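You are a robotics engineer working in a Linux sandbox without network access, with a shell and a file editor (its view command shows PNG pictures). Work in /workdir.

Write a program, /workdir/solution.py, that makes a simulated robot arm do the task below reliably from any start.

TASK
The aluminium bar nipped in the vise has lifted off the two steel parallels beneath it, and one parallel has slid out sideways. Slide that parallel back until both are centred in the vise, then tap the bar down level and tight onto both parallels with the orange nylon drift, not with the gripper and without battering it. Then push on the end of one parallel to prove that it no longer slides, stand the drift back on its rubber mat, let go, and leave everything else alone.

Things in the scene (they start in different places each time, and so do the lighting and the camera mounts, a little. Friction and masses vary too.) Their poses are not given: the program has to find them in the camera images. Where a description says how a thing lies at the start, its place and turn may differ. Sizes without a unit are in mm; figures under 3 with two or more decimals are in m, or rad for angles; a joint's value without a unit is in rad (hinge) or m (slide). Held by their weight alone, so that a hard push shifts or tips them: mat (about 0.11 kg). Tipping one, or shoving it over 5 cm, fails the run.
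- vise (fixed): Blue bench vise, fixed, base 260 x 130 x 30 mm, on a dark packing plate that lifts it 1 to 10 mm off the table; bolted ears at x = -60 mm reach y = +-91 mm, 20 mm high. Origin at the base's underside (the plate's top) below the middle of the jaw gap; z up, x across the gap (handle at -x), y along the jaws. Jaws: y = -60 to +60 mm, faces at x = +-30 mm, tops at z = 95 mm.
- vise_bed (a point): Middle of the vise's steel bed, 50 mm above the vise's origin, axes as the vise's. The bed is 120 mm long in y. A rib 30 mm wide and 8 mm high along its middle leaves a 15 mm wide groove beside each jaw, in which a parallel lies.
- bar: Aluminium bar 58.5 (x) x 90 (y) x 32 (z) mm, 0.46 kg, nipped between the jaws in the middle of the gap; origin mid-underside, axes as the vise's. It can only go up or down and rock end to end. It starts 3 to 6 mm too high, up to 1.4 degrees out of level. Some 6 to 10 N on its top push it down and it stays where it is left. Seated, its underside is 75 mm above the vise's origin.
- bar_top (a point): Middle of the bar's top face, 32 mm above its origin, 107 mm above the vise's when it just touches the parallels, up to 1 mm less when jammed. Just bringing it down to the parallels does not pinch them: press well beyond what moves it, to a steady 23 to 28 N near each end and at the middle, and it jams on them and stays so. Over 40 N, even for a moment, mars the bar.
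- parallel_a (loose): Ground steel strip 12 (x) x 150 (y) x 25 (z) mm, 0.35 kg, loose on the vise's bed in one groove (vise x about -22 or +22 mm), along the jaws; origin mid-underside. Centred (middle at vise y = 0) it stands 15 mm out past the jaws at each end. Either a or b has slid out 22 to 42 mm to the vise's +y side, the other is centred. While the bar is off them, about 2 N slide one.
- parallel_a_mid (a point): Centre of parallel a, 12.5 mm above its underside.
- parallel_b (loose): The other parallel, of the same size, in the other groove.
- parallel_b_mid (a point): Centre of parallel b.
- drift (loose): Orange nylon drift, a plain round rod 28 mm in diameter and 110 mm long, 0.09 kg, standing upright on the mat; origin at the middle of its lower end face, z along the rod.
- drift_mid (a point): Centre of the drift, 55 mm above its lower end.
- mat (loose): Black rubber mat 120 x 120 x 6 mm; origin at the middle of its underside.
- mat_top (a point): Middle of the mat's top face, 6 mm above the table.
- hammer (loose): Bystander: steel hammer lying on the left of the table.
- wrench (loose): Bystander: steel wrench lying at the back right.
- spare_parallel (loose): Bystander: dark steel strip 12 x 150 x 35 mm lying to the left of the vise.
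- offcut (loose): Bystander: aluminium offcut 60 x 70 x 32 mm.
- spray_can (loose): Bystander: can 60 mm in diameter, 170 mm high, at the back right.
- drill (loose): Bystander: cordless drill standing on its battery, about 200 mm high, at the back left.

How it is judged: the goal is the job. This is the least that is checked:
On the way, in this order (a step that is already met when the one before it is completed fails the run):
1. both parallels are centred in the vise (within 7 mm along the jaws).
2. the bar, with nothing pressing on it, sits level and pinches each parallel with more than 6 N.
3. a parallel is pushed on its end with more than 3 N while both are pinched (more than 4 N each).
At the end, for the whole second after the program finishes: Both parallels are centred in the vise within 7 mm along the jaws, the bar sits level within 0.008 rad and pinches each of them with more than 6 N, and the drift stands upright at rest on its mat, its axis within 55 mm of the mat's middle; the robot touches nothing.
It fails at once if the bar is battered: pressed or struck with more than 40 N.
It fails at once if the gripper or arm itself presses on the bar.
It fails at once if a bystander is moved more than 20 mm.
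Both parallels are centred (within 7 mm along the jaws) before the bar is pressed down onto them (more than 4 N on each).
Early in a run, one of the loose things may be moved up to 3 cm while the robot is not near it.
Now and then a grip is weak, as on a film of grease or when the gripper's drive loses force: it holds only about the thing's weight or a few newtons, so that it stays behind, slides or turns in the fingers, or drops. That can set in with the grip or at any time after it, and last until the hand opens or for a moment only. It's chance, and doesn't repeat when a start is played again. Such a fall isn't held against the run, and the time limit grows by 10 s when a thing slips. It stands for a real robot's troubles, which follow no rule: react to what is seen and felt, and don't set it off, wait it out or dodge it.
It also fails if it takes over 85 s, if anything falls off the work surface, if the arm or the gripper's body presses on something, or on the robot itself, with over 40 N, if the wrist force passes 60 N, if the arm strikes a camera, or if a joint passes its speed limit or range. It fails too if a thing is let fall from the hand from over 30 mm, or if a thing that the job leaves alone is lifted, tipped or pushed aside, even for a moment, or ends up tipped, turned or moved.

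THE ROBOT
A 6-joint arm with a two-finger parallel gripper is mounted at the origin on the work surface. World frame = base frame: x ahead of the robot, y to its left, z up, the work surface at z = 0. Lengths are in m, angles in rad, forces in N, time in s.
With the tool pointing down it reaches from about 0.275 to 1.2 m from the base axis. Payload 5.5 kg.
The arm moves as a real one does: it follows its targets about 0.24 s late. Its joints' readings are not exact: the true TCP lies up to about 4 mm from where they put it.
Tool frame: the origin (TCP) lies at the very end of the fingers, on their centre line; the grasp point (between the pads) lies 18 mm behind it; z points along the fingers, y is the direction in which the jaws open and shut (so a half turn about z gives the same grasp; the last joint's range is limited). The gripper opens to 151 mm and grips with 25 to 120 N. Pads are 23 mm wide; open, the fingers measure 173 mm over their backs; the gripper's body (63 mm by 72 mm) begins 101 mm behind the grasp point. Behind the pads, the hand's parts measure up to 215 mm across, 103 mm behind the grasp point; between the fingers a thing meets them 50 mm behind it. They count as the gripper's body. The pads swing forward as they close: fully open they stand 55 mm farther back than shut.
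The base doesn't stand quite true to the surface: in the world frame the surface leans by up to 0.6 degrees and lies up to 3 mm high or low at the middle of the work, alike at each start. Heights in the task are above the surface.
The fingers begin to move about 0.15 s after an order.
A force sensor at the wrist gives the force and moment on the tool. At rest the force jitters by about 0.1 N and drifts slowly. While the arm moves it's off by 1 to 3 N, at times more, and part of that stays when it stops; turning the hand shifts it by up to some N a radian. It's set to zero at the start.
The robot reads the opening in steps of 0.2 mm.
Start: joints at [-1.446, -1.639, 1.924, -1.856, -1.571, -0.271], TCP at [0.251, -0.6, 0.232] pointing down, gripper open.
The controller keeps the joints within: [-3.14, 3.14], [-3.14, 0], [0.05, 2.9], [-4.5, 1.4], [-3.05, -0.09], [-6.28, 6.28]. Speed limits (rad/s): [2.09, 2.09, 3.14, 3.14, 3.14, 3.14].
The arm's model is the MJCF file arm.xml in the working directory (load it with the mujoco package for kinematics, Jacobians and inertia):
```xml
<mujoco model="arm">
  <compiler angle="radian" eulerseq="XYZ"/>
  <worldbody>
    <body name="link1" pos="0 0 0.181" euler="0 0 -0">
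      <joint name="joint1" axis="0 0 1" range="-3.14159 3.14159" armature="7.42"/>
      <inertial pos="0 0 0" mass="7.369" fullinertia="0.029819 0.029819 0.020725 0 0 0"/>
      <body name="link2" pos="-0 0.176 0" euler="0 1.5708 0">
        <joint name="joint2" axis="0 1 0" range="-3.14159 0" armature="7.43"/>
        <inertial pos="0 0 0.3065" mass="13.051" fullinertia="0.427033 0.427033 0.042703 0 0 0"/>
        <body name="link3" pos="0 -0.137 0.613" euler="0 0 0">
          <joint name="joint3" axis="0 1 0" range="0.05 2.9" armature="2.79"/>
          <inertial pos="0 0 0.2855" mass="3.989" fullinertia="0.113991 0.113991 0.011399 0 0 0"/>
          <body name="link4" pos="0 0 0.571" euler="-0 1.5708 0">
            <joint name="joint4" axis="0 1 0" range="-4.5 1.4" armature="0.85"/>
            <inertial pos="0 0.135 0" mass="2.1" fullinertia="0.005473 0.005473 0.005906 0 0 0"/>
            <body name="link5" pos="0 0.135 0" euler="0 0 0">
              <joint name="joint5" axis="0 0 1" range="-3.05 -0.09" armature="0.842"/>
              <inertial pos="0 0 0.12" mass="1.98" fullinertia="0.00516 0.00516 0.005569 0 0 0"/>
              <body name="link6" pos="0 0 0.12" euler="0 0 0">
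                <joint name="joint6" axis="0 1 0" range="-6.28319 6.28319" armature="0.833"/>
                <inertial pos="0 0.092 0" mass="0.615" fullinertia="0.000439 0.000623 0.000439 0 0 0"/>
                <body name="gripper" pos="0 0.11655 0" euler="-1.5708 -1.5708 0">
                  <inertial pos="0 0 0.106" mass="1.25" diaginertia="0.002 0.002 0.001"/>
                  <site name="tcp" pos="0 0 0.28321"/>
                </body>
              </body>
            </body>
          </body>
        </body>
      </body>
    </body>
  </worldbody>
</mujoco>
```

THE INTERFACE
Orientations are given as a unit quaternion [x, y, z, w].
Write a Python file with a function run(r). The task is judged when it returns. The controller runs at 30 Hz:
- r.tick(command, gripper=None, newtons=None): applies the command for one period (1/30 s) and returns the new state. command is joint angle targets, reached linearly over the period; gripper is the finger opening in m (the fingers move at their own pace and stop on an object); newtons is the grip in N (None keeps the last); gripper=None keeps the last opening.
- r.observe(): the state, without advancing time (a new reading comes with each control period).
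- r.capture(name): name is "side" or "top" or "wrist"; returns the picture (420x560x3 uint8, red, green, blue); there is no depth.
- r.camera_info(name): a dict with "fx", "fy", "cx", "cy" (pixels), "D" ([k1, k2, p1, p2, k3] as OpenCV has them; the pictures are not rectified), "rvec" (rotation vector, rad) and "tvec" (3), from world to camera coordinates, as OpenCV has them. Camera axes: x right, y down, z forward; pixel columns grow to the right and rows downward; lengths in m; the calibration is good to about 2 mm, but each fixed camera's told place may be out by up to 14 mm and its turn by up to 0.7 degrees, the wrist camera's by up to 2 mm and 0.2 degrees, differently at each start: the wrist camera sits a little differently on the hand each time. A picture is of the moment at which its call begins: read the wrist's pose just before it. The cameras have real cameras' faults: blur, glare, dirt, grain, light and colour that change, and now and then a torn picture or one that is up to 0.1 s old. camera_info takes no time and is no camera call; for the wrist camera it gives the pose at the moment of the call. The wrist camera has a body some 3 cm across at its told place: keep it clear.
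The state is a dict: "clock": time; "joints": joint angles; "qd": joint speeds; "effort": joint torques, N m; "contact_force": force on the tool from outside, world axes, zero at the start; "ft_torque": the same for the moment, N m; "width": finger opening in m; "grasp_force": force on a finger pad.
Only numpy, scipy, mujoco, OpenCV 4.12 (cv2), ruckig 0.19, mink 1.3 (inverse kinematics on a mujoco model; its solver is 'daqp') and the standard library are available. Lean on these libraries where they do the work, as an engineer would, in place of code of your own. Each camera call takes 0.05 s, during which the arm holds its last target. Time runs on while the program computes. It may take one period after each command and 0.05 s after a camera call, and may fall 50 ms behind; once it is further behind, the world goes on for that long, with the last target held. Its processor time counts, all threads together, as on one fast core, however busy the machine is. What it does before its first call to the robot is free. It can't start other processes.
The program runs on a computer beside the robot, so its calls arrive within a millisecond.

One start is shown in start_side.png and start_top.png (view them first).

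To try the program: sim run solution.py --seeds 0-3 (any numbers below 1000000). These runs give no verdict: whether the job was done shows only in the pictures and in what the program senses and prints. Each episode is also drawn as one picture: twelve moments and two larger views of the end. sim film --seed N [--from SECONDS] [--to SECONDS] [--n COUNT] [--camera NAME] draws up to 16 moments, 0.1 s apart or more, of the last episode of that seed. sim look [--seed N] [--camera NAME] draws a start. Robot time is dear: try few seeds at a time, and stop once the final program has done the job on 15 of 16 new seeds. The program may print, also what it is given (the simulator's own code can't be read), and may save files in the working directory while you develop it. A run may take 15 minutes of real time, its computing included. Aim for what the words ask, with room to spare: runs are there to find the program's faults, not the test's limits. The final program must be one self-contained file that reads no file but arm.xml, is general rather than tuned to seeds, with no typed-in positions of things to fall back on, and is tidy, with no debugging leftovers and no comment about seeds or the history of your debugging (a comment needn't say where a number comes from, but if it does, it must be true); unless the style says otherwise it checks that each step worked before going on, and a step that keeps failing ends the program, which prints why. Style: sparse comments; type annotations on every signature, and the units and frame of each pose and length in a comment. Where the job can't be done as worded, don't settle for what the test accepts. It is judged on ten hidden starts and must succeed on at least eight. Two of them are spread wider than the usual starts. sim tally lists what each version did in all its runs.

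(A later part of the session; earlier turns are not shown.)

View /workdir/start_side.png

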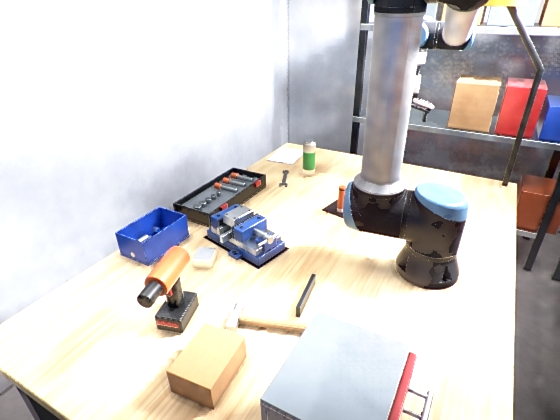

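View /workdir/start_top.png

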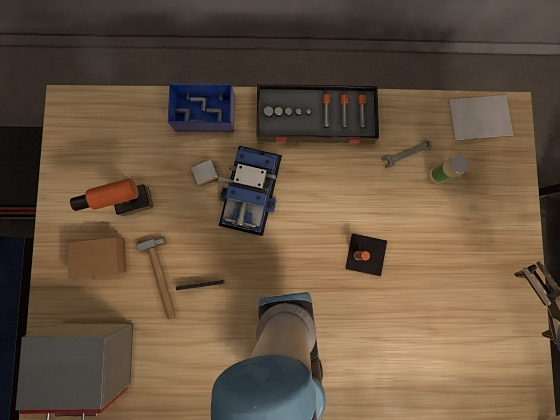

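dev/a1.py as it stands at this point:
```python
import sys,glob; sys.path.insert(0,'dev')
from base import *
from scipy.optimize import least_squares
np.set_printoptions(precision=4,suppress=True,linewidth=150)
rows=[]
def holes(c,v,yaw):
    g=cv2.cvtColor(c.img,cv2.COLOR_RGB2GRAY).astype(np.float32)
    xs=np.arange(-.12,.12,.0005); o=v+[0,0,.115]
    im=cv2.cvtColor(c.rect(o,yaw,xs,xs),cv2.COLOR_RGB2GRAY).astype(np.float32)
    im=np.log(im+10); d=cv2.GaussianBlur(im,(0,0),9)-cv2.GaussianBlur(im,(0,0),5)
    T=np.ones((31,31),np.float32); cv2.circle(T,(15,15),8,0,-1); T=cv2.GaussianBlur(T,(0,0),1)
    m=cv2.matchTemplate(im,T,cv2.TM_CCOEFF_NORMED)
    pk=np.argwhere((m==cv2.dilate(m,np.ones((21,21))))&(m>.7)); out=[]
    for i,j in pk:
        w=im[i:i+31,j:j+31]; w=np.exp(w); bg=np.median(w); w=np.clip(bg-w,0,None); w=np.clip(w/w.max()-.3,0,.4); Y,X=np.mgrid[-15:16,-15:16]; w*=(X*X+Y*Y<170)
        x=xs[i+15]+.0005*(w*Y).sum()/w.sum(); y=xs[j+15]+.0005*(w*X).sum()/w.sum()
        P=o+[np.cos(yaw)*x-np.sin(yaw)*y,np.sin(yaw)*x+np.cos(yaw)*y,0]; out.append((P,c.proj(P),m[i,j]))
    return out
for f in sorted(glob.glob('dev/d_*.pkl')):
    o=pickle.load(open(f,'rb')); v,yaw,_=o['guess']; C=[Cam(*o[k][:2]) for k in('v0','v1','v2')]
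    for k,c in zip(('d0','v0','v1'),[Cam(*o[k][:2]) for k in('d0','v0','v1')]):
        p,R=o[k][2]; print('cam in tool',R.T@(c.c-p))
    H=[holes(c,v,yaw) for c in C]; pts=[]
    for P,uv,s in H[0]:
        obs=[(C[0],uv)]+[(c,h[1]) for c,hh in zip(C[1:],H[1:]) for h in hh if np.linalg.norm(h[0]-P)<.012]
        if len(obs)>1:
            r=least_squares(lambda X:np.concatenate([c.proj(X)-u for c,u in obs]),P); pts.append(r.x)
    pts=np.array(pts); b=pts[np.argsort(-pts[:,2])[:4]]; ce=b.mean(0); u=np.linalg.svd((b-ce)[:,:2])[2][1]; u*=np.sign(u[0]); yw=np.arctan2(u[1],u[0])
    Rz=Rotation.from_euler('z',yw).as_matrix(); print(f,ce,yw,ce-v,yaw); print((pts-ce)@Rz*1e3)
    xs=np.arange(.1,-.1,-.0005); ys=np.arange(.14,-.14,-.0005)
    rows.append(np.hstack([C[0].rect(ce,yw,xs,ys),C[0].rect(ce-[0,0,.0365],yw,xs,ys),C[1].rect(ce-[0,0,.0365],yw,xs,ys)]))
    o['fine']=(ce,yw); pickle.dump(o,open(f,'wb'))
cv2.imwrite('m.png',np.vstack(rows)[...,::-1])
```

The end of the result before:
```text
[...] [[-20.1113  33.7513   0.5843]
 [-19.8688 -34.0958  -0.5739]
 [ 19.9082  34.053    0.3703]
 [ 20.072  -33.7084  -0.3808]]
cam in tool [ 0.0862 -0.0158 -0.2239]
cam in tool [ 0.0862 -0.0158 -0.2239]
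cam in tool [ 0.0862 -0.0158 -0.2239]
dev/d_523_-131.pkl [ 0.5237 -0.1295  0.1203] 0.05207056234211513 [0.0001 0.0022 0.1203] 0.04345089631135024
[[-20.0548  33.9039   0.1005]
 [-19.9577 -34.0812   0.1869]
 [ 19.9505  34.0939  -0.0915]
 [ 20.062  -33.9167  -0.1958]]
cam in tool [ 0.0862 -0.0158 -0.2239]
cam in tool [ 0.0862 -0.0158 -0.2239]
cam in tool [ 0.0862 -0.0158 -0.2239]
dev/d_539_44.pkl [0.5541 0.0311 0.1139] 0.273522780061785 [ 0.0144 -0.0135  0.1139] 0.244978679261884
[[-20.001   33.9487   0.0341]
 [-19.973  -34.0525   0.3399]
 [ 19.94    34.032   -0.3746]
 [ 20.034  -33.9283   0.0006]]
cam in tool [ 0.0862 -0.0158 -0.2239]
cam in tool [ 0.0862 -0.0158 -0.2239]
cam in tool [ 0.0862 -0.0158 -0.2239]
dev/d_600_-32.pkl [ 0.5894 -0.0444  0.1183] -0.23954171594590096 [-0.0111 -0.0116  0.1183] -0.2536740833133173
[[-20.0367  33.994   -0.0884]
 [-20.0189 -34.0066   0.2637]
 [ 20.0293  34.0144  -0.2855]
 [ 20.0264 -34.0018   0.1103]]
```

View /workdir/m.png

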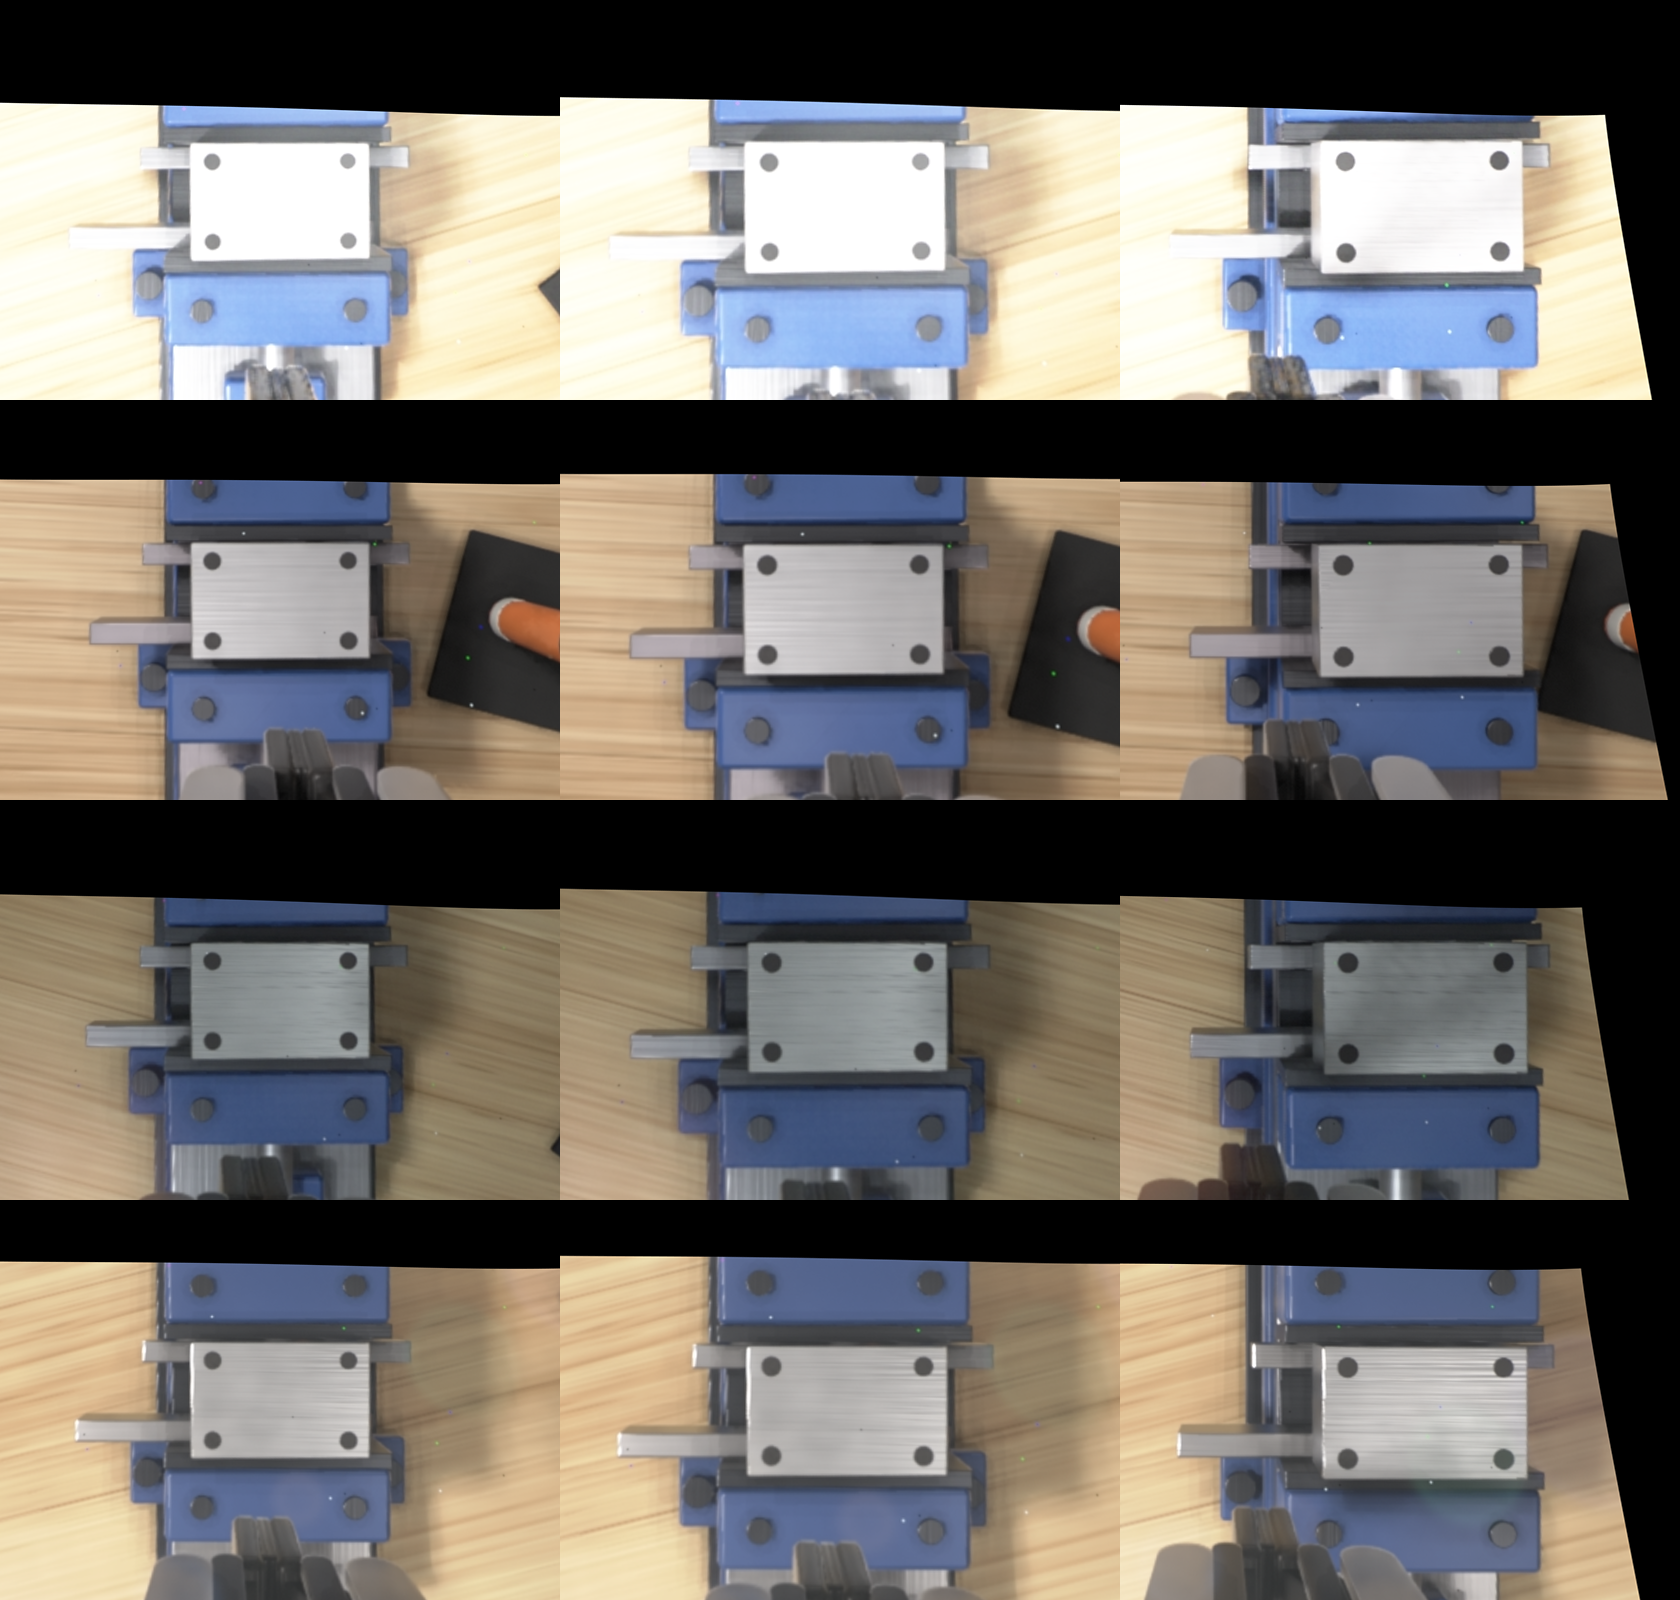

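```bash
cd /workdir; cat > dev/head.py <<'E'
"""Seat a lifted bar on its parallels in a vise, prove them tight, and put the drift back.

Lengths are in m, angles in rad, forces in N, time in s. The world frame is the robot's base frame.
The bar frame has its origin in the middle of the bar's top face, as first seen, and the vise's axes.
"""
from dataclasses import dataclass
from itertools import permutations
from typing import Any

import cv2
import mink
import mujoco
import numpy as np
import ruckig
from scipy.optimize import least_squares
from scipy.spatial.transform import Rotation

Array = np.ndarray

DT = 1 / 30
UP = np.array([0.0, 0.0, 1.0])

BAR_TOP = 0.117  # m above the table, middle of the range at the start
HOLES = np.array([[0.02, 0.034, 0], [0.02, -0.034, 0], [-0.02, -0.034, 0], [-0.02, 0.034, 0]])  # m, bar frame
GROOVES = (-0.022, 0.022)  # m, bar frame x of the parallels
PARALLEL_END = 0.075  # m, bar frame y of a centred parallel's end
PARALLEL_TOP = -0.0365  # m, bar frame z
MAT_TOP = 0.006  # m above the table
DRIFT_RADIUS = 0.014  # m
DRIFT_LENGTH = 0.110  # m


class Failure(Exception):
    """A step that cannot be completed."""


def turn(yaw: float) -> Array:
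    """Rotation matrix about z."""
    return Rotation.from_euler("z", yaw).as_matrix()


@dataclass
class Frame:
    """A level frame."""

    origin: Array  # m, world
    yaw: float  # rad about world z

    def at(self, x: float, y: float, z: float) -> Array:
        """World position of a point given in this frame, in m."""
        return self.origin + turn(self.yaw) @ np.array([x, y, z])


class View:
    """A picture with its camera's calibration."""

    def __init__(self, image: Array, info: dict) -> None:
        self.image = image
        self.matrix = np.array([[info["fx"], 0, info["cx"]], [0, info["fy"], info["cy"]], [0, 0, 1]])
        self.distortion = np.array(info["D"], float)
        self.rotation = cv2.Rodrigues(np.array(info["rvec"], float))[0]
        self.position = -self.rotation.T @ np.array(info["tvec"], float)  # m, world

    def project(self, points: Array) -> Array:
        """Pixels of world points (m)."""
        local = (points - self.position) @ self.rotation.T
        return cv2.projectPoints(local.reshape(-1, 3), np.zeros(3), np.zeros(3), self.matrix, self.distortion)[0][:, 0]

    def rays(self, pixels: Array) -> Array:
        """Unit directions, world frame, through pixels."""
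        flat = cv2.undistortPoints(np.array(pixels, float).reshape(-1, 1, 2), self.matrix, self.distortion)[:, 0]
        rays = np.c_[flat, np.ones(len(flat))] @ self.rotation
        return rays / np.linalg.norm(rays, axis=1, keepdims=True)

    def on_plane(self, pixels: Array, height: float) -> Array:
        """World points (m) at which pixels meet the level plane at world z = height (m)."""
        rays = self.rays(pixels)
        return self.position + rays * (height - self.position[2]) / rays[:, 2:]

    def plan(self, frame: Frame, half_x: float, half_y: float, step: float) -> "Plan":
        """The picture laid on the frame's xy plane, out to +-half_x and +-half_y (m), at step m a cell."""
        rows, cols = round(half_x / step), round(half_y / step)
        axes = turn(frame.yaw)
        corner = frame.at(-rows * step, -cols * step, 0) - self.position
        cell_to_camera = self.rotation @ np.c_[axes[:, 1] * step, axes[:, 0] * step, corner]
        u, v = cv2.initUndistortRectifyMap(self.matrix, self.distortion, np.eye(3), np.linalg.inv(cell_to_camera),
                                           (2 * cols + 1, 2 * rows + 1), cv2.CV_32FC1)
        image = cv2.remap(self.image, u, v, cv2.INTER_LINEAR, borderMode=cv2.BORDER_REPLICATE)
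        return Plan(image.astype(np.float32), frame, step, u, v)


@dataclass
class Plan:
    """A metric picture: rows run along the frame's x, columns along its y, with the origin in the middle."""

    image: Array
    frame: Frame
    step: float  # m a cell
    u: Array  # source pixel column of each cell
    v: Array  # source pixel row of each cell

    def point(self, row: float, col: float) -> Array:
        """World position (m) of a cell."""
        rows, cols = self.u.shape
        return self.frame.at((row - rows // 2) * self.step, (col - cols // 2) * self.step, 0)


def cell_grid(half: float, step: float, yaw: float) -> tuple[Array, Array]:
    """x and y (m), in a frame turned by yaw, of the cells of a square template reaching +-half (m)."""
    n = round(half / step)
    x, y = np.mgrid[-n:n + 1, -n:n + 1] * step
    return np.cos(yaw) * x + np.sin(yaw) * y, np.cos(yaw) * y - np.sin(yaw) * x


def best_match(plan: Plan, feature: Array, templates: dict[float, Array], method: int) -> tuple[float, Frame]:
    """Score and world pose of the best fit among templates keyed by their yaw in the plan."""
    found = []
    for yaw, template in templates.items():
        _, score, _, (col, row) = cv2.minMaxLoc(cv2.matchTemplate(feature, template, method))
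        half = len(template) // 2
        found.append((score, Frame(plan.point(row + half, col + half), plan.frame.yaw + yaw)))
    return max(found, key=lambda item: item[0])


def vise_template(yaw: float, step: float) -> Array:
    """Blueness of the vise from above: blue jaws on a neutral body on a wooden table; step in m a cell."""
    x, y = cell_grid(0.18, step, yaw)
    template = np.full(x.shape, -0.5, np.float32)
    template[(abs(x + 0.03) < 0.135) & (abs(y) < 0.07)] = 0.15
    template[(abs(x) < 0.035) & (abs(y) < 0.06)] = 0.0
    template[(abs(abs(x) - 0.059) < 0.02) & (abs(y) < 0.06)] = 0.9
    return cv2.GaussianBlur(template, (0, 0), 0.8)


def find_vise(view: View) -> Frame | None:
    """Rough bar frame (world) from the top camera."""
    def search(frame: Frame, half_x: float, half_y: float, step: float, yaws: Array) -> tuple[float, Frame]:
        plan = view.plan(frame, half_x, half_y, step)
        colour = cv2.GaussianBlur(plan.image, (0, 0), 0.8) + 12
        blueness = np.clip(np.log(colour[..., 2] / colour[..., 0]), -0.8, 0.8)
        return best_match(plan, blueness, {yaw: vise_template(yaw, step) for yaw in yaws}, cv2.TM_CCOEFF_NORMED)

    _, rough = search(Frame(np.array([0.55, 0, 0.09]), 0), 0.48, 0.7, 0.008, np.radians(np.arange(-180, 180, 10)))
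    score, frame = search(rough, 0.21, 0.21, 0.004, np.radians(np.arange(-12, 13, 2)))
    print("vise", score)
    return Frame(np.r_[frame.origin[:2], BAR_TOP], frame.yaw) if score > 0.55 else None


def find_bar(view: View, guess: Frame) -> Frame | None:
    """Bar frame (world) from the four holes in the bar's top, seen by the wrist camera."""
    plan = view.plan(guess, 0.09, 0.11, 0.0006)
    x, y = cell_grid(0.0078, plan.step, 0)
    spot = cv2.GaussianBlur((np.hypot(x, y) > 0.0041).astype(np.float32), (0, 0), 1)
    match = np.pad(cv2.matchTemplate(plan.image.mean(2), spot, cv2.TM_CCOEFF_NORMED), len(spot) // 2)
    peaks = np.argwhere((match > 0.6) & (match == cv2.dilate(match, np.ones((15, 15)))))
    peaks = sorted(peaks, key=lambda peak: -match[tuple(peak)])[:14]
    if len(peaks) < 4:
        return None

    def vertex(m: Array) -> float:
        return 0.5 * (m[0] - m[2]) / min(m[0] - 2 * m[1] + m[2], -1e-6)

    spots = np.array([plan.point(r + vertex(match[r - 1:r + 2, c]), c + vertex(match[r, c - 1:c + 2])) for r, c in peaks])
    along = turn(guess.yaw)[:, 1]
    for first, second in permutations(spots, 2):
        side = first - second
        if abs(np.linalg.norm(side) - 0.068) > 0.004 or side @ along < 0.06:
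            continue
        across = np.cross(UP, side) * 40 / 68
        gaps = np.linalg.norm(spots[:, None] - np.array([first, second, second + across, first + across]), axis=2)
        if gaps.min(0).max() > 0.002:
            continue
        pixels = view.project(spots[gaps.argmin(0)])
        fit = least_squares(lambda p: (view.project(p[:3] + HOLES @ turn(p[3]).T) - pixels).ravel(),
                            np.r_[guess.origin, guess.yaw])
        print("bar", fit.x.round(4), abs(fit.fun).max().round(2))
        if abs(fit.fun).max() < 1.0 and abs(fit.x[2] - BAR_TOP) < 0.018:
            return Frame(fit.x[:3], fit.x[3])
    return None


def parallel_evidence(view: View, bar: Frame, groove: float, shifts: Array) -> Array:
    """How clearly the parallel at bar frame x = groove (m) shows its ends at each shift (m) along y."""
    plan = view.plan(Frame(bar.at(groove, 0, PARALLEL_TOP), bar.yaw), 0.018, 0.135, 0.0005)
    colour = np.log(plan.image + 20)
    rows, cols = plan.u.shape
    x = (np.arange(rows) - rows // 2) * plan.step
    y = (np.arange(cols) - cols // 2) * plan.step

    def edges(band: Array) -> Array:
        slope = cv2.Sobel(cv2.GaussianBlur(colour[band], (0, 0), 1.5), cv2.CV_32F, 1, 0)
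        return np.linalg.norm(np.median(slope, axis=0), axis=1)

    # An end is an edge across the strip that does not run on beside it.
    beside = np.minimum(edges(x > 0.012), edges(x < -0.009))
    ends = np.maximum(edges(abs(x) < 0.005) - beside, 0)
    ends = cv2.GaussianBlur(ends[None], (0, 0), 1.5)[0]
    near, far = np.interp(shifts + PARALLEL_END, y, ends), np.interp(shifts - PARALLEL_END, y, ends)
    return np.where(shifts < 0.012, 1.5 * np.sqrt(near * far), near)


def orange(image: Array) -> Array:
    """Mask of the drift's colour."""
    red, green, blue = np.moveaxis(cv2.GaussianBlur(image.astype(np.float32), (0, 0), 0.7), 2, 0)
    return ((red - blue > 0.42 * red + 8) & (red - green > 0.42 * (red - blue))).astype(np.uint8)
E
cat > dev/a2.py <<'E'
import sys,glob,pickle,time; sys.path.insert(0,'dev')
from head import *
np.set_printoptions(precision=4,suppress=True,linewidth=150)
ims=[]
for f in sorted(glob.glob('dev/d_*.pkl')):
    o=pickle.load(open(f,'rb')); t=time.process_time(); top=View(*o['top']); g=find_vise(top); print(f,g,o['fine'],time.process_time()-t)
    for k in ('v0','v1'):
        v=View(*o[k][:2]); t=time.process_time(); b=find_bar(v,g); t=time.process_time()-t
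        sh=np.arange(-.015,.048,.0005)
        for gr in GROOVES:
            e=parallel_evidence(v,b,gr,sh); i=e.argmax(); print('  ',gr,sh[i].round(4),e[i].round(3),e[abs(sh-sh[i])>.004].max().round(3),round(t,3))
    ims.append(np.hstack([np.where(orange(i)[...,None],[0,255,0],i) for i in (top.image,o['v0'][0],o['side'][0])]))
cv2.imwrite('m.png',np.vstack(ims)[...,::-1].astype(np.uint8))
E
python dev/a2.py
```

View /workdir/m.png

```text
vise 0.9370367527008057
dev/d_453_-69.pkl Frame(origin=array([ 0.4766, -0.0758,  0.117 ]), yaw=np.float64(-0.3141592653589793)) (array([ 0.4655, -0.0793,  0.1121]), np.float64(-0.2885850218913924)) 0.02400102999999998
bar [ 0.465  -0.0791  0.1114 -0.2818] 0.1
   -0.022 0.0405 0.124 0.028 0.01
   0.022 0.001 0.337 0.033 0.01
bar [ 0.4654 -0.0796  0.1106 -0.2813] 0.34
   -0.022 0.041 0.06 0.008 0.008
   0.022 0.0045 0.192 0.106 0.008
vise 0.9062992930412292
dev/d_523_-131.pkl Frame(origin=array([ 0.526, -0.132,  0.117]), yaw=np.float64(0.03490658503988659)) (array([ 0.5237, -0.1295,  0.1203]), np.float64(0.05207056234211513)) 0.021048412999999933
bar [ 0.5234 -0.1295  0.1201  0.0557] 0.08
   -0.022 0.031 0.35 0.12 0.008
   0.022 0.001 0.363 0.015 0.008
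bar [ 0.5237 -0.1294  0.1204  0.0562] 0.21
   -0.022 0.0295 0.414 0.157 0.007
   0.022 0.009 0.043 0.029 0.007
vise 0.9104880690574646
dev/d_539_44.pkl Frame(origin=array([0.542, 0.048, 0.117]), yaw=np.float64(0.2792526803190927)) (array([0.5541, 0.0311, 0.1139]), np.float64(0.273522780061785)) 0.020693516000000134
bar [0.5538 0.031  0.1137 0.2759] 0.14
   -0.022 0.0295 0.318 0.096 0.008
   0.022 0.0 0.455 0.061 0.008
bar [0.5541 0.0313 0.1142 0.2773] 0.25
   -0.022 0.03 0.257 0.056 0.007
   0.022 0.0 0.842 0.17 0.007
vise 0.8718776106834412
dev/d_600_-32.pkl Frame(origin=array([ 0.6019, -0.0407,  0.117 ]), yaw=np.float64(-0.24434609527920614)) (array([ 0.5894, -0.0444,  0.1183]), np.float64(-0.23954171594590096)) 0.020287975000000014
bar [ 0.5893 -0.0445  0.1178 -0.2401] 0.05
   -0.022 0.037 0.457 0.161 0.008
   0.022 -0.0015 0.594 0.064 0.008
bar [ 0.5896 -0.0441  0.1191 -0.2395] 0.13
   -0.022 0.0345 0.708 0.102 0.007
   0.022 -0.001 0.917 0.267 0.007
```

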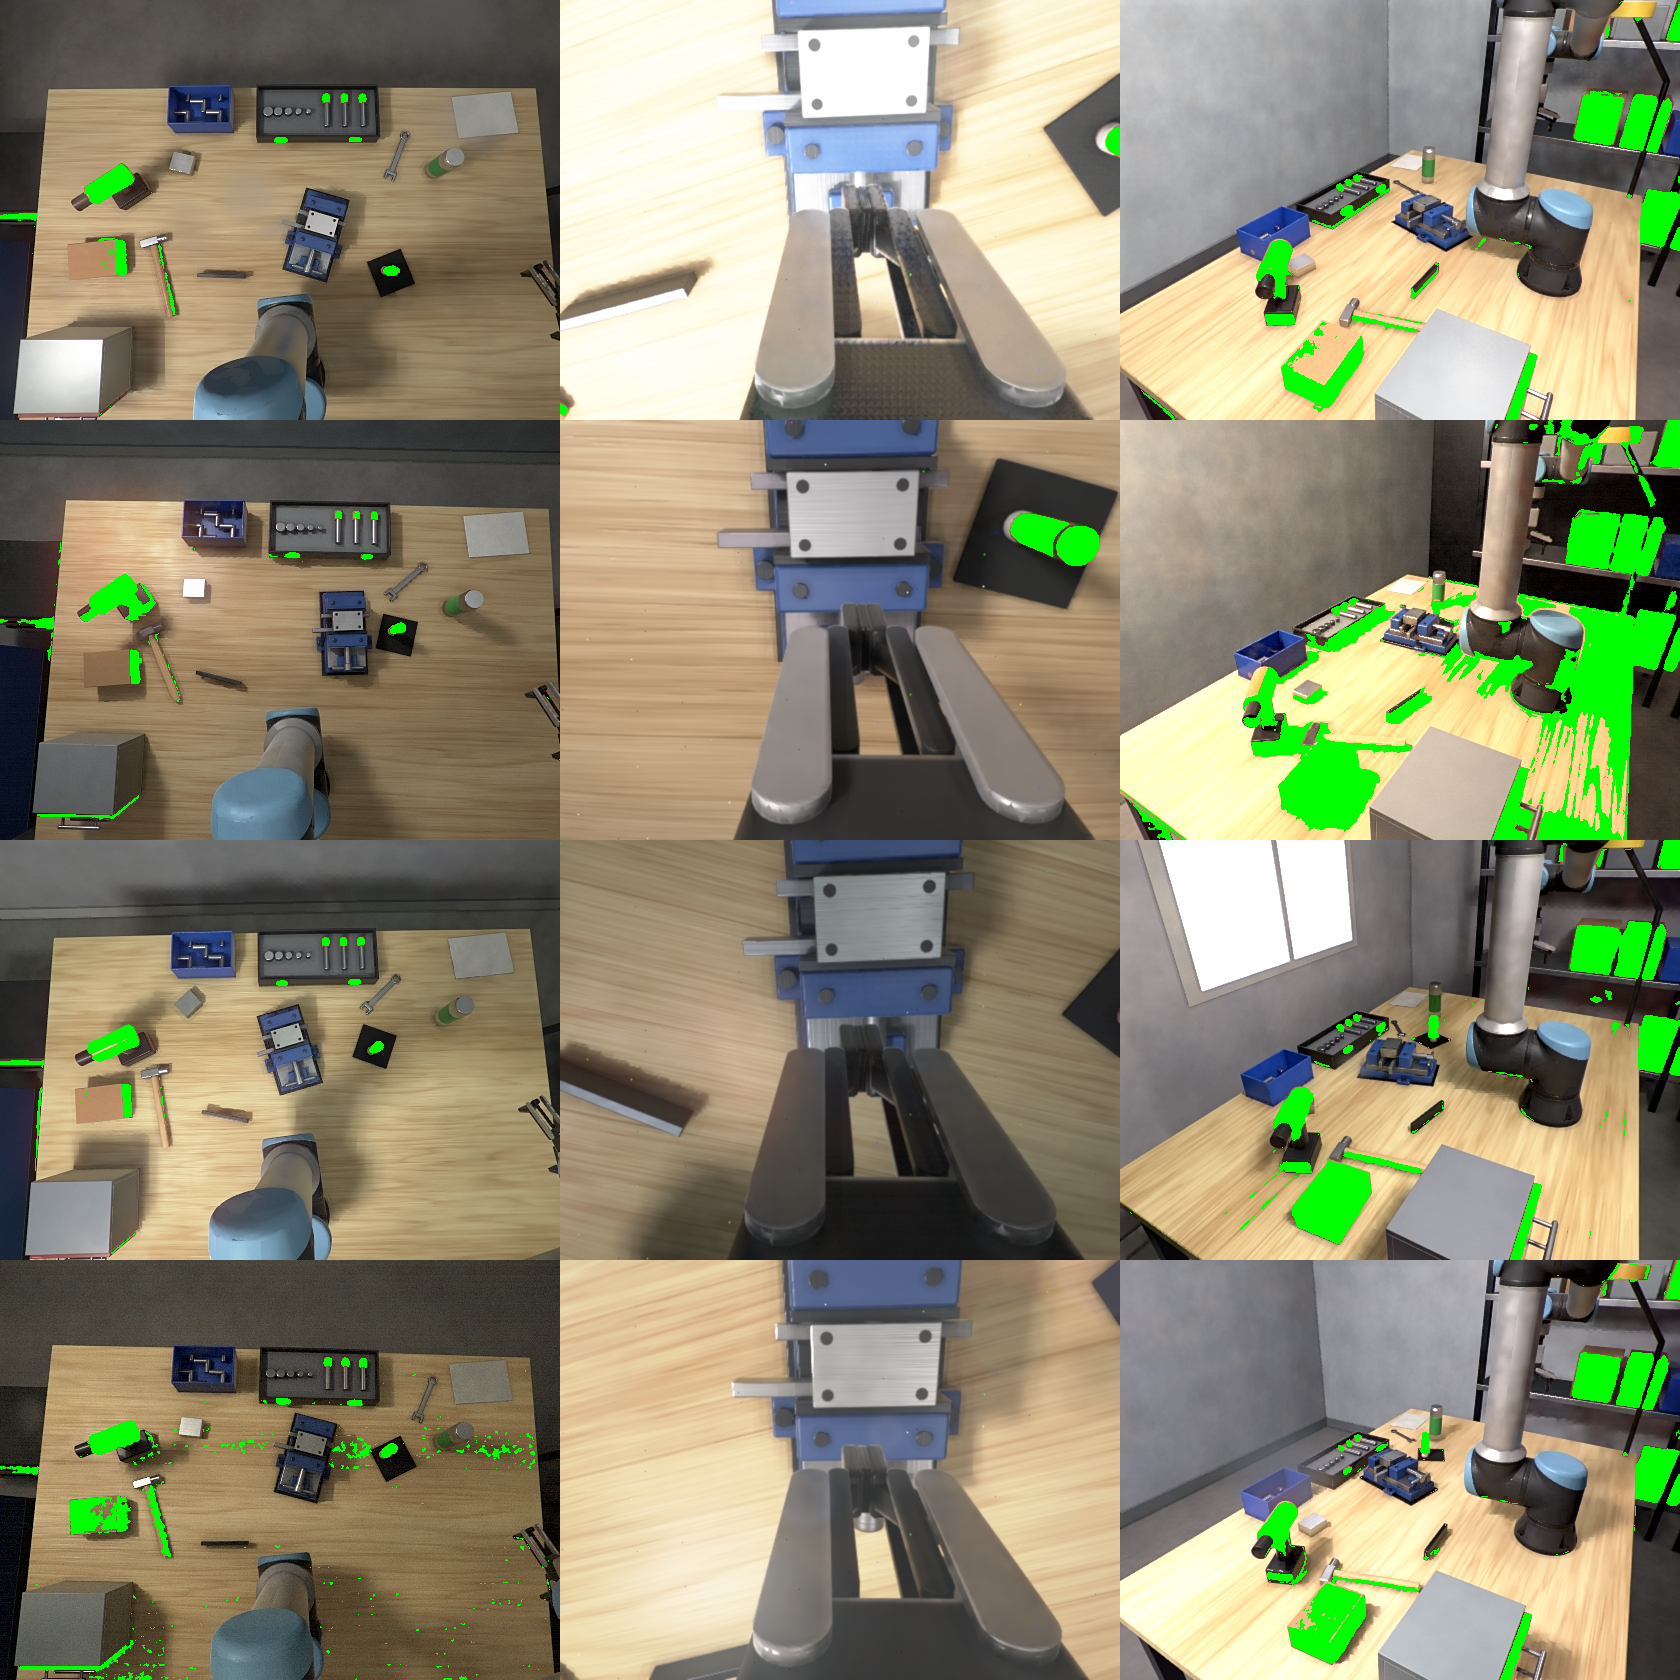

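```bash
cd /workdir; python - <<'E'
s=open('dev/head.py').read()
s=s[:s.index('def orange(')]
s+='''def redness(image: Array) -> Array:
    """How much redder than the table each pixel is; about 0.45 on the drift."""
    colour = cv2.GaussianBlur(image.astype(np.float32), (0, 0), 0.7) + 15
    red = np.log(colour[..., 0] / colour[..., 1])
    wood = colour[::4, ::4, 1] > 1.05 * colour[::4, ::4, 2]
    return red - (np.median(red[::4, ::4][wood]) if wood.any() else 0.0)


def mat_template(yaw: float, step: float) -> Array:
    """Darkness of the mat and the table around it, with zero mean; step in m a cell."""
    x, y = cell_grid(0.1, step, yaw)
    reach = np.maximum(abs(x), abs(y))
    inside, around = (reach < 0.06) & (reach > 0.03), (reach >= 0.06) & (reach < 0.076)
    return (inside / inside.sum() - around / around.sum()).astype(np.float32)


def find_mat(view: View, near: Array, hidden: Array) -> tuple[float, Array]:
    """Score and world position (m) of the top of the mat, close to near (m, world); hidden masks pixels to ignore."""
    plan = view.plan(Frame(np.r_[near[:2], MAT_TOP], 0), 0.18, 0.18, 0.003)
    seen = cv2.remap((~hidden).astype(np.uint8), plan.u, plan.v, cv2.INTER_NEAREST) > 0
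    if not seen.any():
        return 0.0, near
    grey = plan.image.mean(2)
    darkness = np.clip((0.55 - grey / np.percentile(grey[seen], 75)) * 4, -0.5, 0.5) * seen
    templates = {yaw: mat_template(yaw, plan.step) for yaw in np.radians(np.arange(0, 90, 7.5))}
    score, frame = best_match(plan, darkness.astype(np.float32), templates, cv2.TM_CCORR)
    return score, frame.origin


def find_drift_on_mat(view: View) -> tuple[Array, Array] | None:
    """Rough world positions (m) of the standing drift's top and of the mat's top, from the top camera."""
    red = redness(view.image) > 0.22
    _, _, stats, centres = cv2.connectedComponentsWithStats(red.astype(np.uint8))
    found = []
    for stat, spot in zip(stats[1:], view.on_plane(centres, 0.075)[1:]):
        if 40 < stat[cv2.CC_STAT_AREA] < 450 and 0.25 < np.hypot(*spot[:2]) < 1.0:
            score, mat = find_mat(view, spot, red)
            found.append((score, np.r_[spot[:2], MAT_TOP + DRIFT_LENGTH], mat))
    print("mats", sorted(round(f[0], 2) for f in found))
    score, top, mat = max(found, key=lambda item: item[0], default=(0, None, None))
    return (top, mat) if score > 0.5 else None


def find_drift_top(view: View, guess: Array, hidden: Array) -> Array | None:
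    """World position (m) of the standing drift's top face, near guess (m, world), seen by the wrist camera."""
    red = redness(view.image)
    mask = cv2.morphologyEx(((red > 0.2) & ~hidden).astype(np.uint8), cv2.MORPH_OPEN, np.ones((3, 3)))
    mask = cv2.morphologyEx(mask, cv2.MORPH_CLOSE, np.ones((7, 7)))
    outlines = [view.on_plane(c[:, 0], guess[2])[:, :2]
                for c in cv2.findContours(mask, cv2.RETR_EXTERNAL, cv2.CHAIN_APPROX_NONE)[0] if cv2.contourArea(c) > 400]
    if not outlines:
        return None
    outline = min(outlines, key=lambda points: np.linalg.norm(points.mean(0) - guess[:2]))
    # The top face is the end of the outline that lies farthest from under the camera.
    away = outline.mean(0) - view.position[:2]
    away /= np.linalg.norm(away)
    tip = (outline @ away).max()
    rim = outline[outline @ away > tip - DRIFT_RADIUS]
    fit = least_squares(lambda c: np.linalg.norm(rim - c, axis=1) - DRIFT_RADIUS, rim.mean(0) - 0.008 * away,
                        loss="soft_l1", f_scale=0.0005)
    print("drift", fit.x.round(4), guess.round(4), np.sqrt(np.mean(fit.fun ** 2)).round(5), fit.fun.mean().round(5))
    return np.r_[fit.x, guess[2]] if np.sqrt(np.mean(fit.fun ** 2)) < 0.0015 else None
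'''
open('dev/head.py','w').write(s)
E
cat > dev/arm.py <<'E'


def pointing_down(yaw: float) -> Array:
    """Tool orientation (world) with the fingers down and the camera's side toward yaw."""
    return turn(yaw) @ np.diag([1.0, -1.0, -1.0])


class Arm:
    """Cartesian motion and sensing. Positions are of the TCP, in m, in the world frame."""

    def __init__(self, robot: Any) -> None:
        self.robot = robot
        self.model = mujoco.MjModel.from_xml_path("arm.xml")
        self.configuration = mink.Configuration(self.model)
        self.task = mink.FrameTask("tcp", "site", position_cost=1.0, orientation_cost=1.0)
        self.state = robot.observe()
        self.joints = np.array(self.state["joints"])
        self.target, self.rotation = self.pose(self.joints)

    def pose(self, joints: Array) -> tuple[Array, Array]:
        """TCP position (m) and rotation matrix, world frame."""
        self.configuration.update(joints)
        tcp = self.configuration.get_transform_frame_to_world("tcp", "site")
        return tcp.translation().copy(), tcp.rotation().as_matrix()

    @property
    def position(self) -> Array:
        """Measured TCP position (m, world)."""
        return self.pose(self.state["joints"])[0]

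    @property
    def force(self) -> Array:
        """Force on the tool (N, world)."""
        return np.array(self.state["contact_force"])

    def tick(self, opening: float | None = None, newtons: float | None = None) -> None:
        self.state = self.robot.tick(self.joints, gripper=opening, newtons=newtons)

    def step(self, target: Array, rotation: Array) -> None:
        """Command a nearby pose (m, world) for one period."""
        self.task.set_target(mink.SE3.from_rotation_and_translation(mink.SO3.from_matrix(rotation), target))
        self.configuration.update(self.joints)
        for _ in range(2):
            change = mink.solve_ik(self.configuration, [self.task], 1.0, "daqp", damping=1e-9)
            self.configuration.integrate_inplace(change, 1.0)
        self.joints, self.target, self.rotation = self.configuration.q.copy(), target, rotation
        self.tick()

    def move(self, target: Array, rotation: Array | None = None, speed: float = 0.6) -> None:
        """Move in a straight line to a pose (m, world) at up to speed (m/s)."""
        start, facing = self.target, self.rotation
        swing = Rotation.from_matrix((facing if rotation is None else rotation) @ facing.T).as_rotvec()
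        length = max(np.linalg.norm(target - start), 0.35 * np.linalg.norm(swing), 1e-6)
        request, profile = ruckig.InputParameter(1), ruckig.Trajectory(1)
        request.current_position, request.target_position = [0.0], [length]
        request.max_velocity, request.max_acceleration, request.max_jerk = [speed], [1.5], [10.0]
        ruckig.Ruckig(1).calculate(request, profile)
        for time in np.arange(DT, profile.duration + DT, DT):
            share = profile.at_time(min(time, profile.duration))[0][0] / length
            self.step(start + share * (target - start), Rotation.from_rotvec(share * swing).as_matrix() @ facing)

    def wait(self, seconds: float) -> None:
        for _ in range(round(seconds / DT)):
            self.tick()

    def settle(self) -> None:
        """Wait for the arm to catch up with its target."""
        for _ in range(30):
            self.tick()
            if np.linalg.norm(self.position - self.target) < 0.0004 and abs(np.array(self.state["qd"])).max() < 0.01:
                return

    def resting_force(self) -> Array:
        """Mean force (N, world) over a moment at rest."""
        readings = []
        for _ in range(4):
            self.tick()
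            readings.append(self.force)
        return np.mean(readings, axis=0)

    def look(self, camera: str) -> View:
        """The median of three pictures, which drops a torn or stale one."""
        info = self.robot.camera_info(camera)
        a, b, c = (self.robot.capture(camera) for _ in range(3))
        return View(np.maximum(np.minimum(a, b), np.minimum(np.maximum(a, b), c)), info)
E
cat > dev/wrap.py <<'E'


import pickle as _pk, os as _os, builtins as _b, traceback as _tb
_run = run
class _R:
    def __init__(s, r): s.r=r; s.log=[]; s.pics=[]; s.txt=[]; s.t=0
    def observe(s): return s.r.observe()
    def camera_info(s,n): return s.r.camera_info(n)
    def capture(s,n):
        i=s.r.camera_info(n); im=s.r.capture(n); s.pics.append((s.t,n,im,i)); return im
    def tick(s,c,gripper=None,newtons=None):
        st=s.r.tick(c,gripper=gripper,newtons=newtons); s.t=st['clock']; s.log.append((np.array(c),gripper,st)); return st
def run(r):
    global print
    R=_R(r)
    def print(*a): _b.print('%.1f'%R.t,*a); R.txt.append((R.t,' '.join(map(str,a))))
    c=r.camera_info('top'); name='%06d'%(abs(c['tvec'][0])*1e8%1e6)
    _b.print('log',name)
    try: _run(R)
    except Exception as e: _b.print(_tb.format_exc()[-600:])
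    finally:
        _pk.dump((R.log,R.pics,R.txt),open('logs/%s.pkl'%name,'wb'))
E
cat > dev/t1.py <<'E'

def hand_mask():
    m=np.zeros((420,560),bool); m[175:,130:480]=True; return m
def servo(a,d,ref,limit,hold,g,vmax):
    z=a.resting_force(); p0=a.target; n=0
    for i in range(400):
        f=-(a.force-z)@d
        a.step(a.target+d*np.clip(g*(ref-f),-.004,vmax)*DT,a.rotation)
        n=n+1 if abs(f-ref)<1.5 else 0
        if n>hold/DT or (a.target-p0)@d>limit: break
    print('servo',f,(a.target-p0)@d,a.target,a.position)
def run(r):
    a=Arm(r); a.tick(0.,60); top=a.look('top'); g=find_vise(top); dr,mat=find_drift_on_mat(top)
    a.move(g.at(-.045,-.016,.095),pointing_down(g.yaw)); a.settle(); v=a.look('wrist'); b=find_bar(v,g)
    sh=np.arange(-.015,.048,.0005)
    def ends(v,b):
        E=[parallel_evidence(v,b,gr,sh) for gr in GROOVES]; print([(sh[e.argmax()].round(4),e.max().round(2)) for e in E]); return [sh[e.argmax()] for e in E]
    s=ends(v,b); gr=GROOVES[np.argmax(s)]
    R=pointing_down(b.yaw)@Rotation.from_euler('x',-np.radians(15)).as_matrix(); print(turn(-b.yaw)@R[:,2])
    y=.075+max(s)+.011+.012
    a.move(b.at(gr,y,.04),R); a.move(b.at(gr,y,-.05),R,.3); a.settle(); a.resting_force(); print('push')
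    a.move(b.at(gr,.086,-.05),R,.04); a.settle(); print('pushed'); a.look('wrist'); a.move(b.at(gr,.096,-.05)); a.move(b.at(gr,.096,.04))
    a.move(b.at(-.045,-.016,.095),pointing_down(b.yaw)); a.settle(); v=a.look('wrist'); b2=find_bar(v,b); ends(v,b2)
    a.tick(.056); w=b.origin-dr; yaw=np.arctan2(w[1],w[0]); F=Frame(dr,yaw)
    a.move(F.at(-.035,0,.12),pointing_down(yaw)); a.settle(); v=a.look('wrist'); d=find_drift_top(v,dr,hand_mask()); ms=find_mat(v,d,hand_mask()|(redness(v.image)>.2)); print(ms,mat); mat=ms[1]
    a.move(d+.02*UP); a.move(d-.045*UP,speed=.25); a.settle(); a.look('wrist'); a.tick(0.,80); a.wait(1.); print('grip',a.state['width'],a.state['grasp_force']); a.look('wrist')
    a.move(np.r_[d[:2],b.origin[2]+.09]); a.move(b.at(0,0,.09),pointing_down(b.yaw)); a.move(b.at(0,0,.072)); a.settle(); a.look('wrist')
    for y in (0,.03,-.03):
        a.move(b.at(0,y,a.target[2]-b.origin[2])); a.settle(); print('press')
        servo(a,-UP,25.5,.025,.6,.0001,.0025); a.move(a.target+.006*UP)
    a.move(b.at(gr,.1,.08)); a.move(b.at(gr,.1,.008),speed=.25); a.settle(); a.look('wrist'); print('proof')
    servo(a,-turn(b.yaw)[:,1],6,.02,.5,.0006,.003); a.look('wrist'); a.move(b.at(gr,.1,.008)); a.move(b.at(gr,.1,.09))
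    a.move(np.r_[mat[:2],a.target[2]],pointing_down(yaw)); a.move(np.r_[mat[:2],d[2]-.045+.005],speed=.3); a.settle()
    servo(a,-UP,4,.02,.1,.001,.004); a.tick(.056); a.wait(.8); a.move(a.target+.1*UP); a.settle()
E
mkdir -p logs; cat dev/head.py dev/arm.py dev/t1.py dev/wrap.py > dev/run.py; sim run dev/run.py --seeds 0-1
```

```text
seed 0: ran (12.86 s, 0.07 s of it while the program computed)
  peaks (forces smoothed over 0.04 s; joint_speed as a share of its limit): {'wrist_N': 2.39, 'joint_speed': 0.75}
  printed:
    log 498618
    0.0 vise 0.9371201395988464
    0.0 mats [0.14, 0.24, 0.32, 0.33, 0.36, 0.37, 0.38, 0.49, 0.79]
    2.4 bar [ 0.4652 -0.0793  0.1117 -0.2814] 0.09
    2.4 [(np.float64(0.041), np.float64(0.09)), (np.float64(0.0005), np.float64(0.28))]
    2.4 [-1.30965791e-18 -2.58819045e-01 -9.65925826e-01]
    4.8 push
    6.7 pushed
    9.3 bar [ 0.4652 -0.0792  0.1118 -0.2812] 0.08
    9.3 [(np.float64(0.002), np.float64(0.28)), (np.float64(0.001), np.float64(0.33))]
     line 373, in run
        a.move(F.at(-.035,0,.12),pointing_down(yaw)); a.settle(); v=a.look('wrist'); d=find_drift_top(v,dr,hand_mask()); ms=find_mat(v,d,hand_mask()|(redness(v.image)>.2)); print(ms,mat); mat=ms[1]
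                                                                                                                            ~~~~~~~~^^^^^^^^^^^^^^^^^^^^^^^^^^^^^^^^^^^^^^^
      File "/workdir/dev/run.py", line 220, in find_mat
        plan = view.plan(Frame(np.r_[near[:2], MAT_TOP], 0), 0.18, 0.18, 0.003)
                                     ~~~~^^^^
    TypeError: 'NoneType' object is not subscriptable
seed 1: ran (60.71 s, 0.07 s of it while the program computed)
  peaks (forces smoothed over 0.04 s; joint_speed as a share of its limit): {'wrist_N': 24.29, 'joint_speed': 0.78}
  printed:
    log 309710
    0.0 vise 0.9106168746948242
    0.0 mats [0.14, 0.18, 0.27, 0.3, 0.32, 0.34, 0.35, 0.39, 0.94]
    2.6 bar [0.5536 0.0308 0.1134 0.2753] 0.15
    2.6 [(np.float64(0.0295), np.float64(0.38)), (np.float64(0.0005), np.float64(0.49))]
    2.6 [-5.68241644e-19 -2.58819045e-01 -9.65925826e-01]
    4.9 push
    6.6 pushed
    9.1 bar [0.5535 0.0309 0.1133 0.2752] 0.08
    9.1 [(np.float64(0.0035), np.float64(0.58)), (np.float64(0.0), np.float64(0.57))]
    11.2 drift [ 0.5159 -0.2497] [ 0.5091 -0.2345  0.116 ] 0.00026 -2e-05
    11.2 (0.8496423363685608, array([ 0.53092171, -0.26468508,  0.006     ])) [ 0.52106543 -0.24352276  0.006     ]
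    14.4 grip 0.02494 79.4450851366338
    17.6 press
    26.3 servo 24.852059474509336 0.013692065255623054 [0.55361059 0.03081945 0.17174246] [0.55490682 0.03050748 0.17356432]
    27.6 press
    32.2 servo 24.78918939140787 0.006171911306972838 [0.54545631 0.05968999 0.17157055] [0.54682633 0.05948975 0.17342491]
    33.7 press
    38.2 servo 25.002581891217194 0.005867417855097923 [0.56176487 0.00194892 0.17170313] [0.56302234 0.00162186 0.1735021 ]
    40.5 proof
    50.7 servo 3.3634649868092117 0.020016438346046755 [0.51069859 0.10181192 0.12143452] [0.51037468 0.10253661 0.12126525]
    57.3 servo 2.5830420443315196 0.0042710896986670605 [ 0.53092171 -0.26468508  0.07172891] [ 0.53091324 -0.26469645  0.0716106 ]
seed 0 drawn, picture: /workdir/pics/film_7_0.png
seed 1 drawn, picture: /workdir/pics/film_7_1.png
2 run
```

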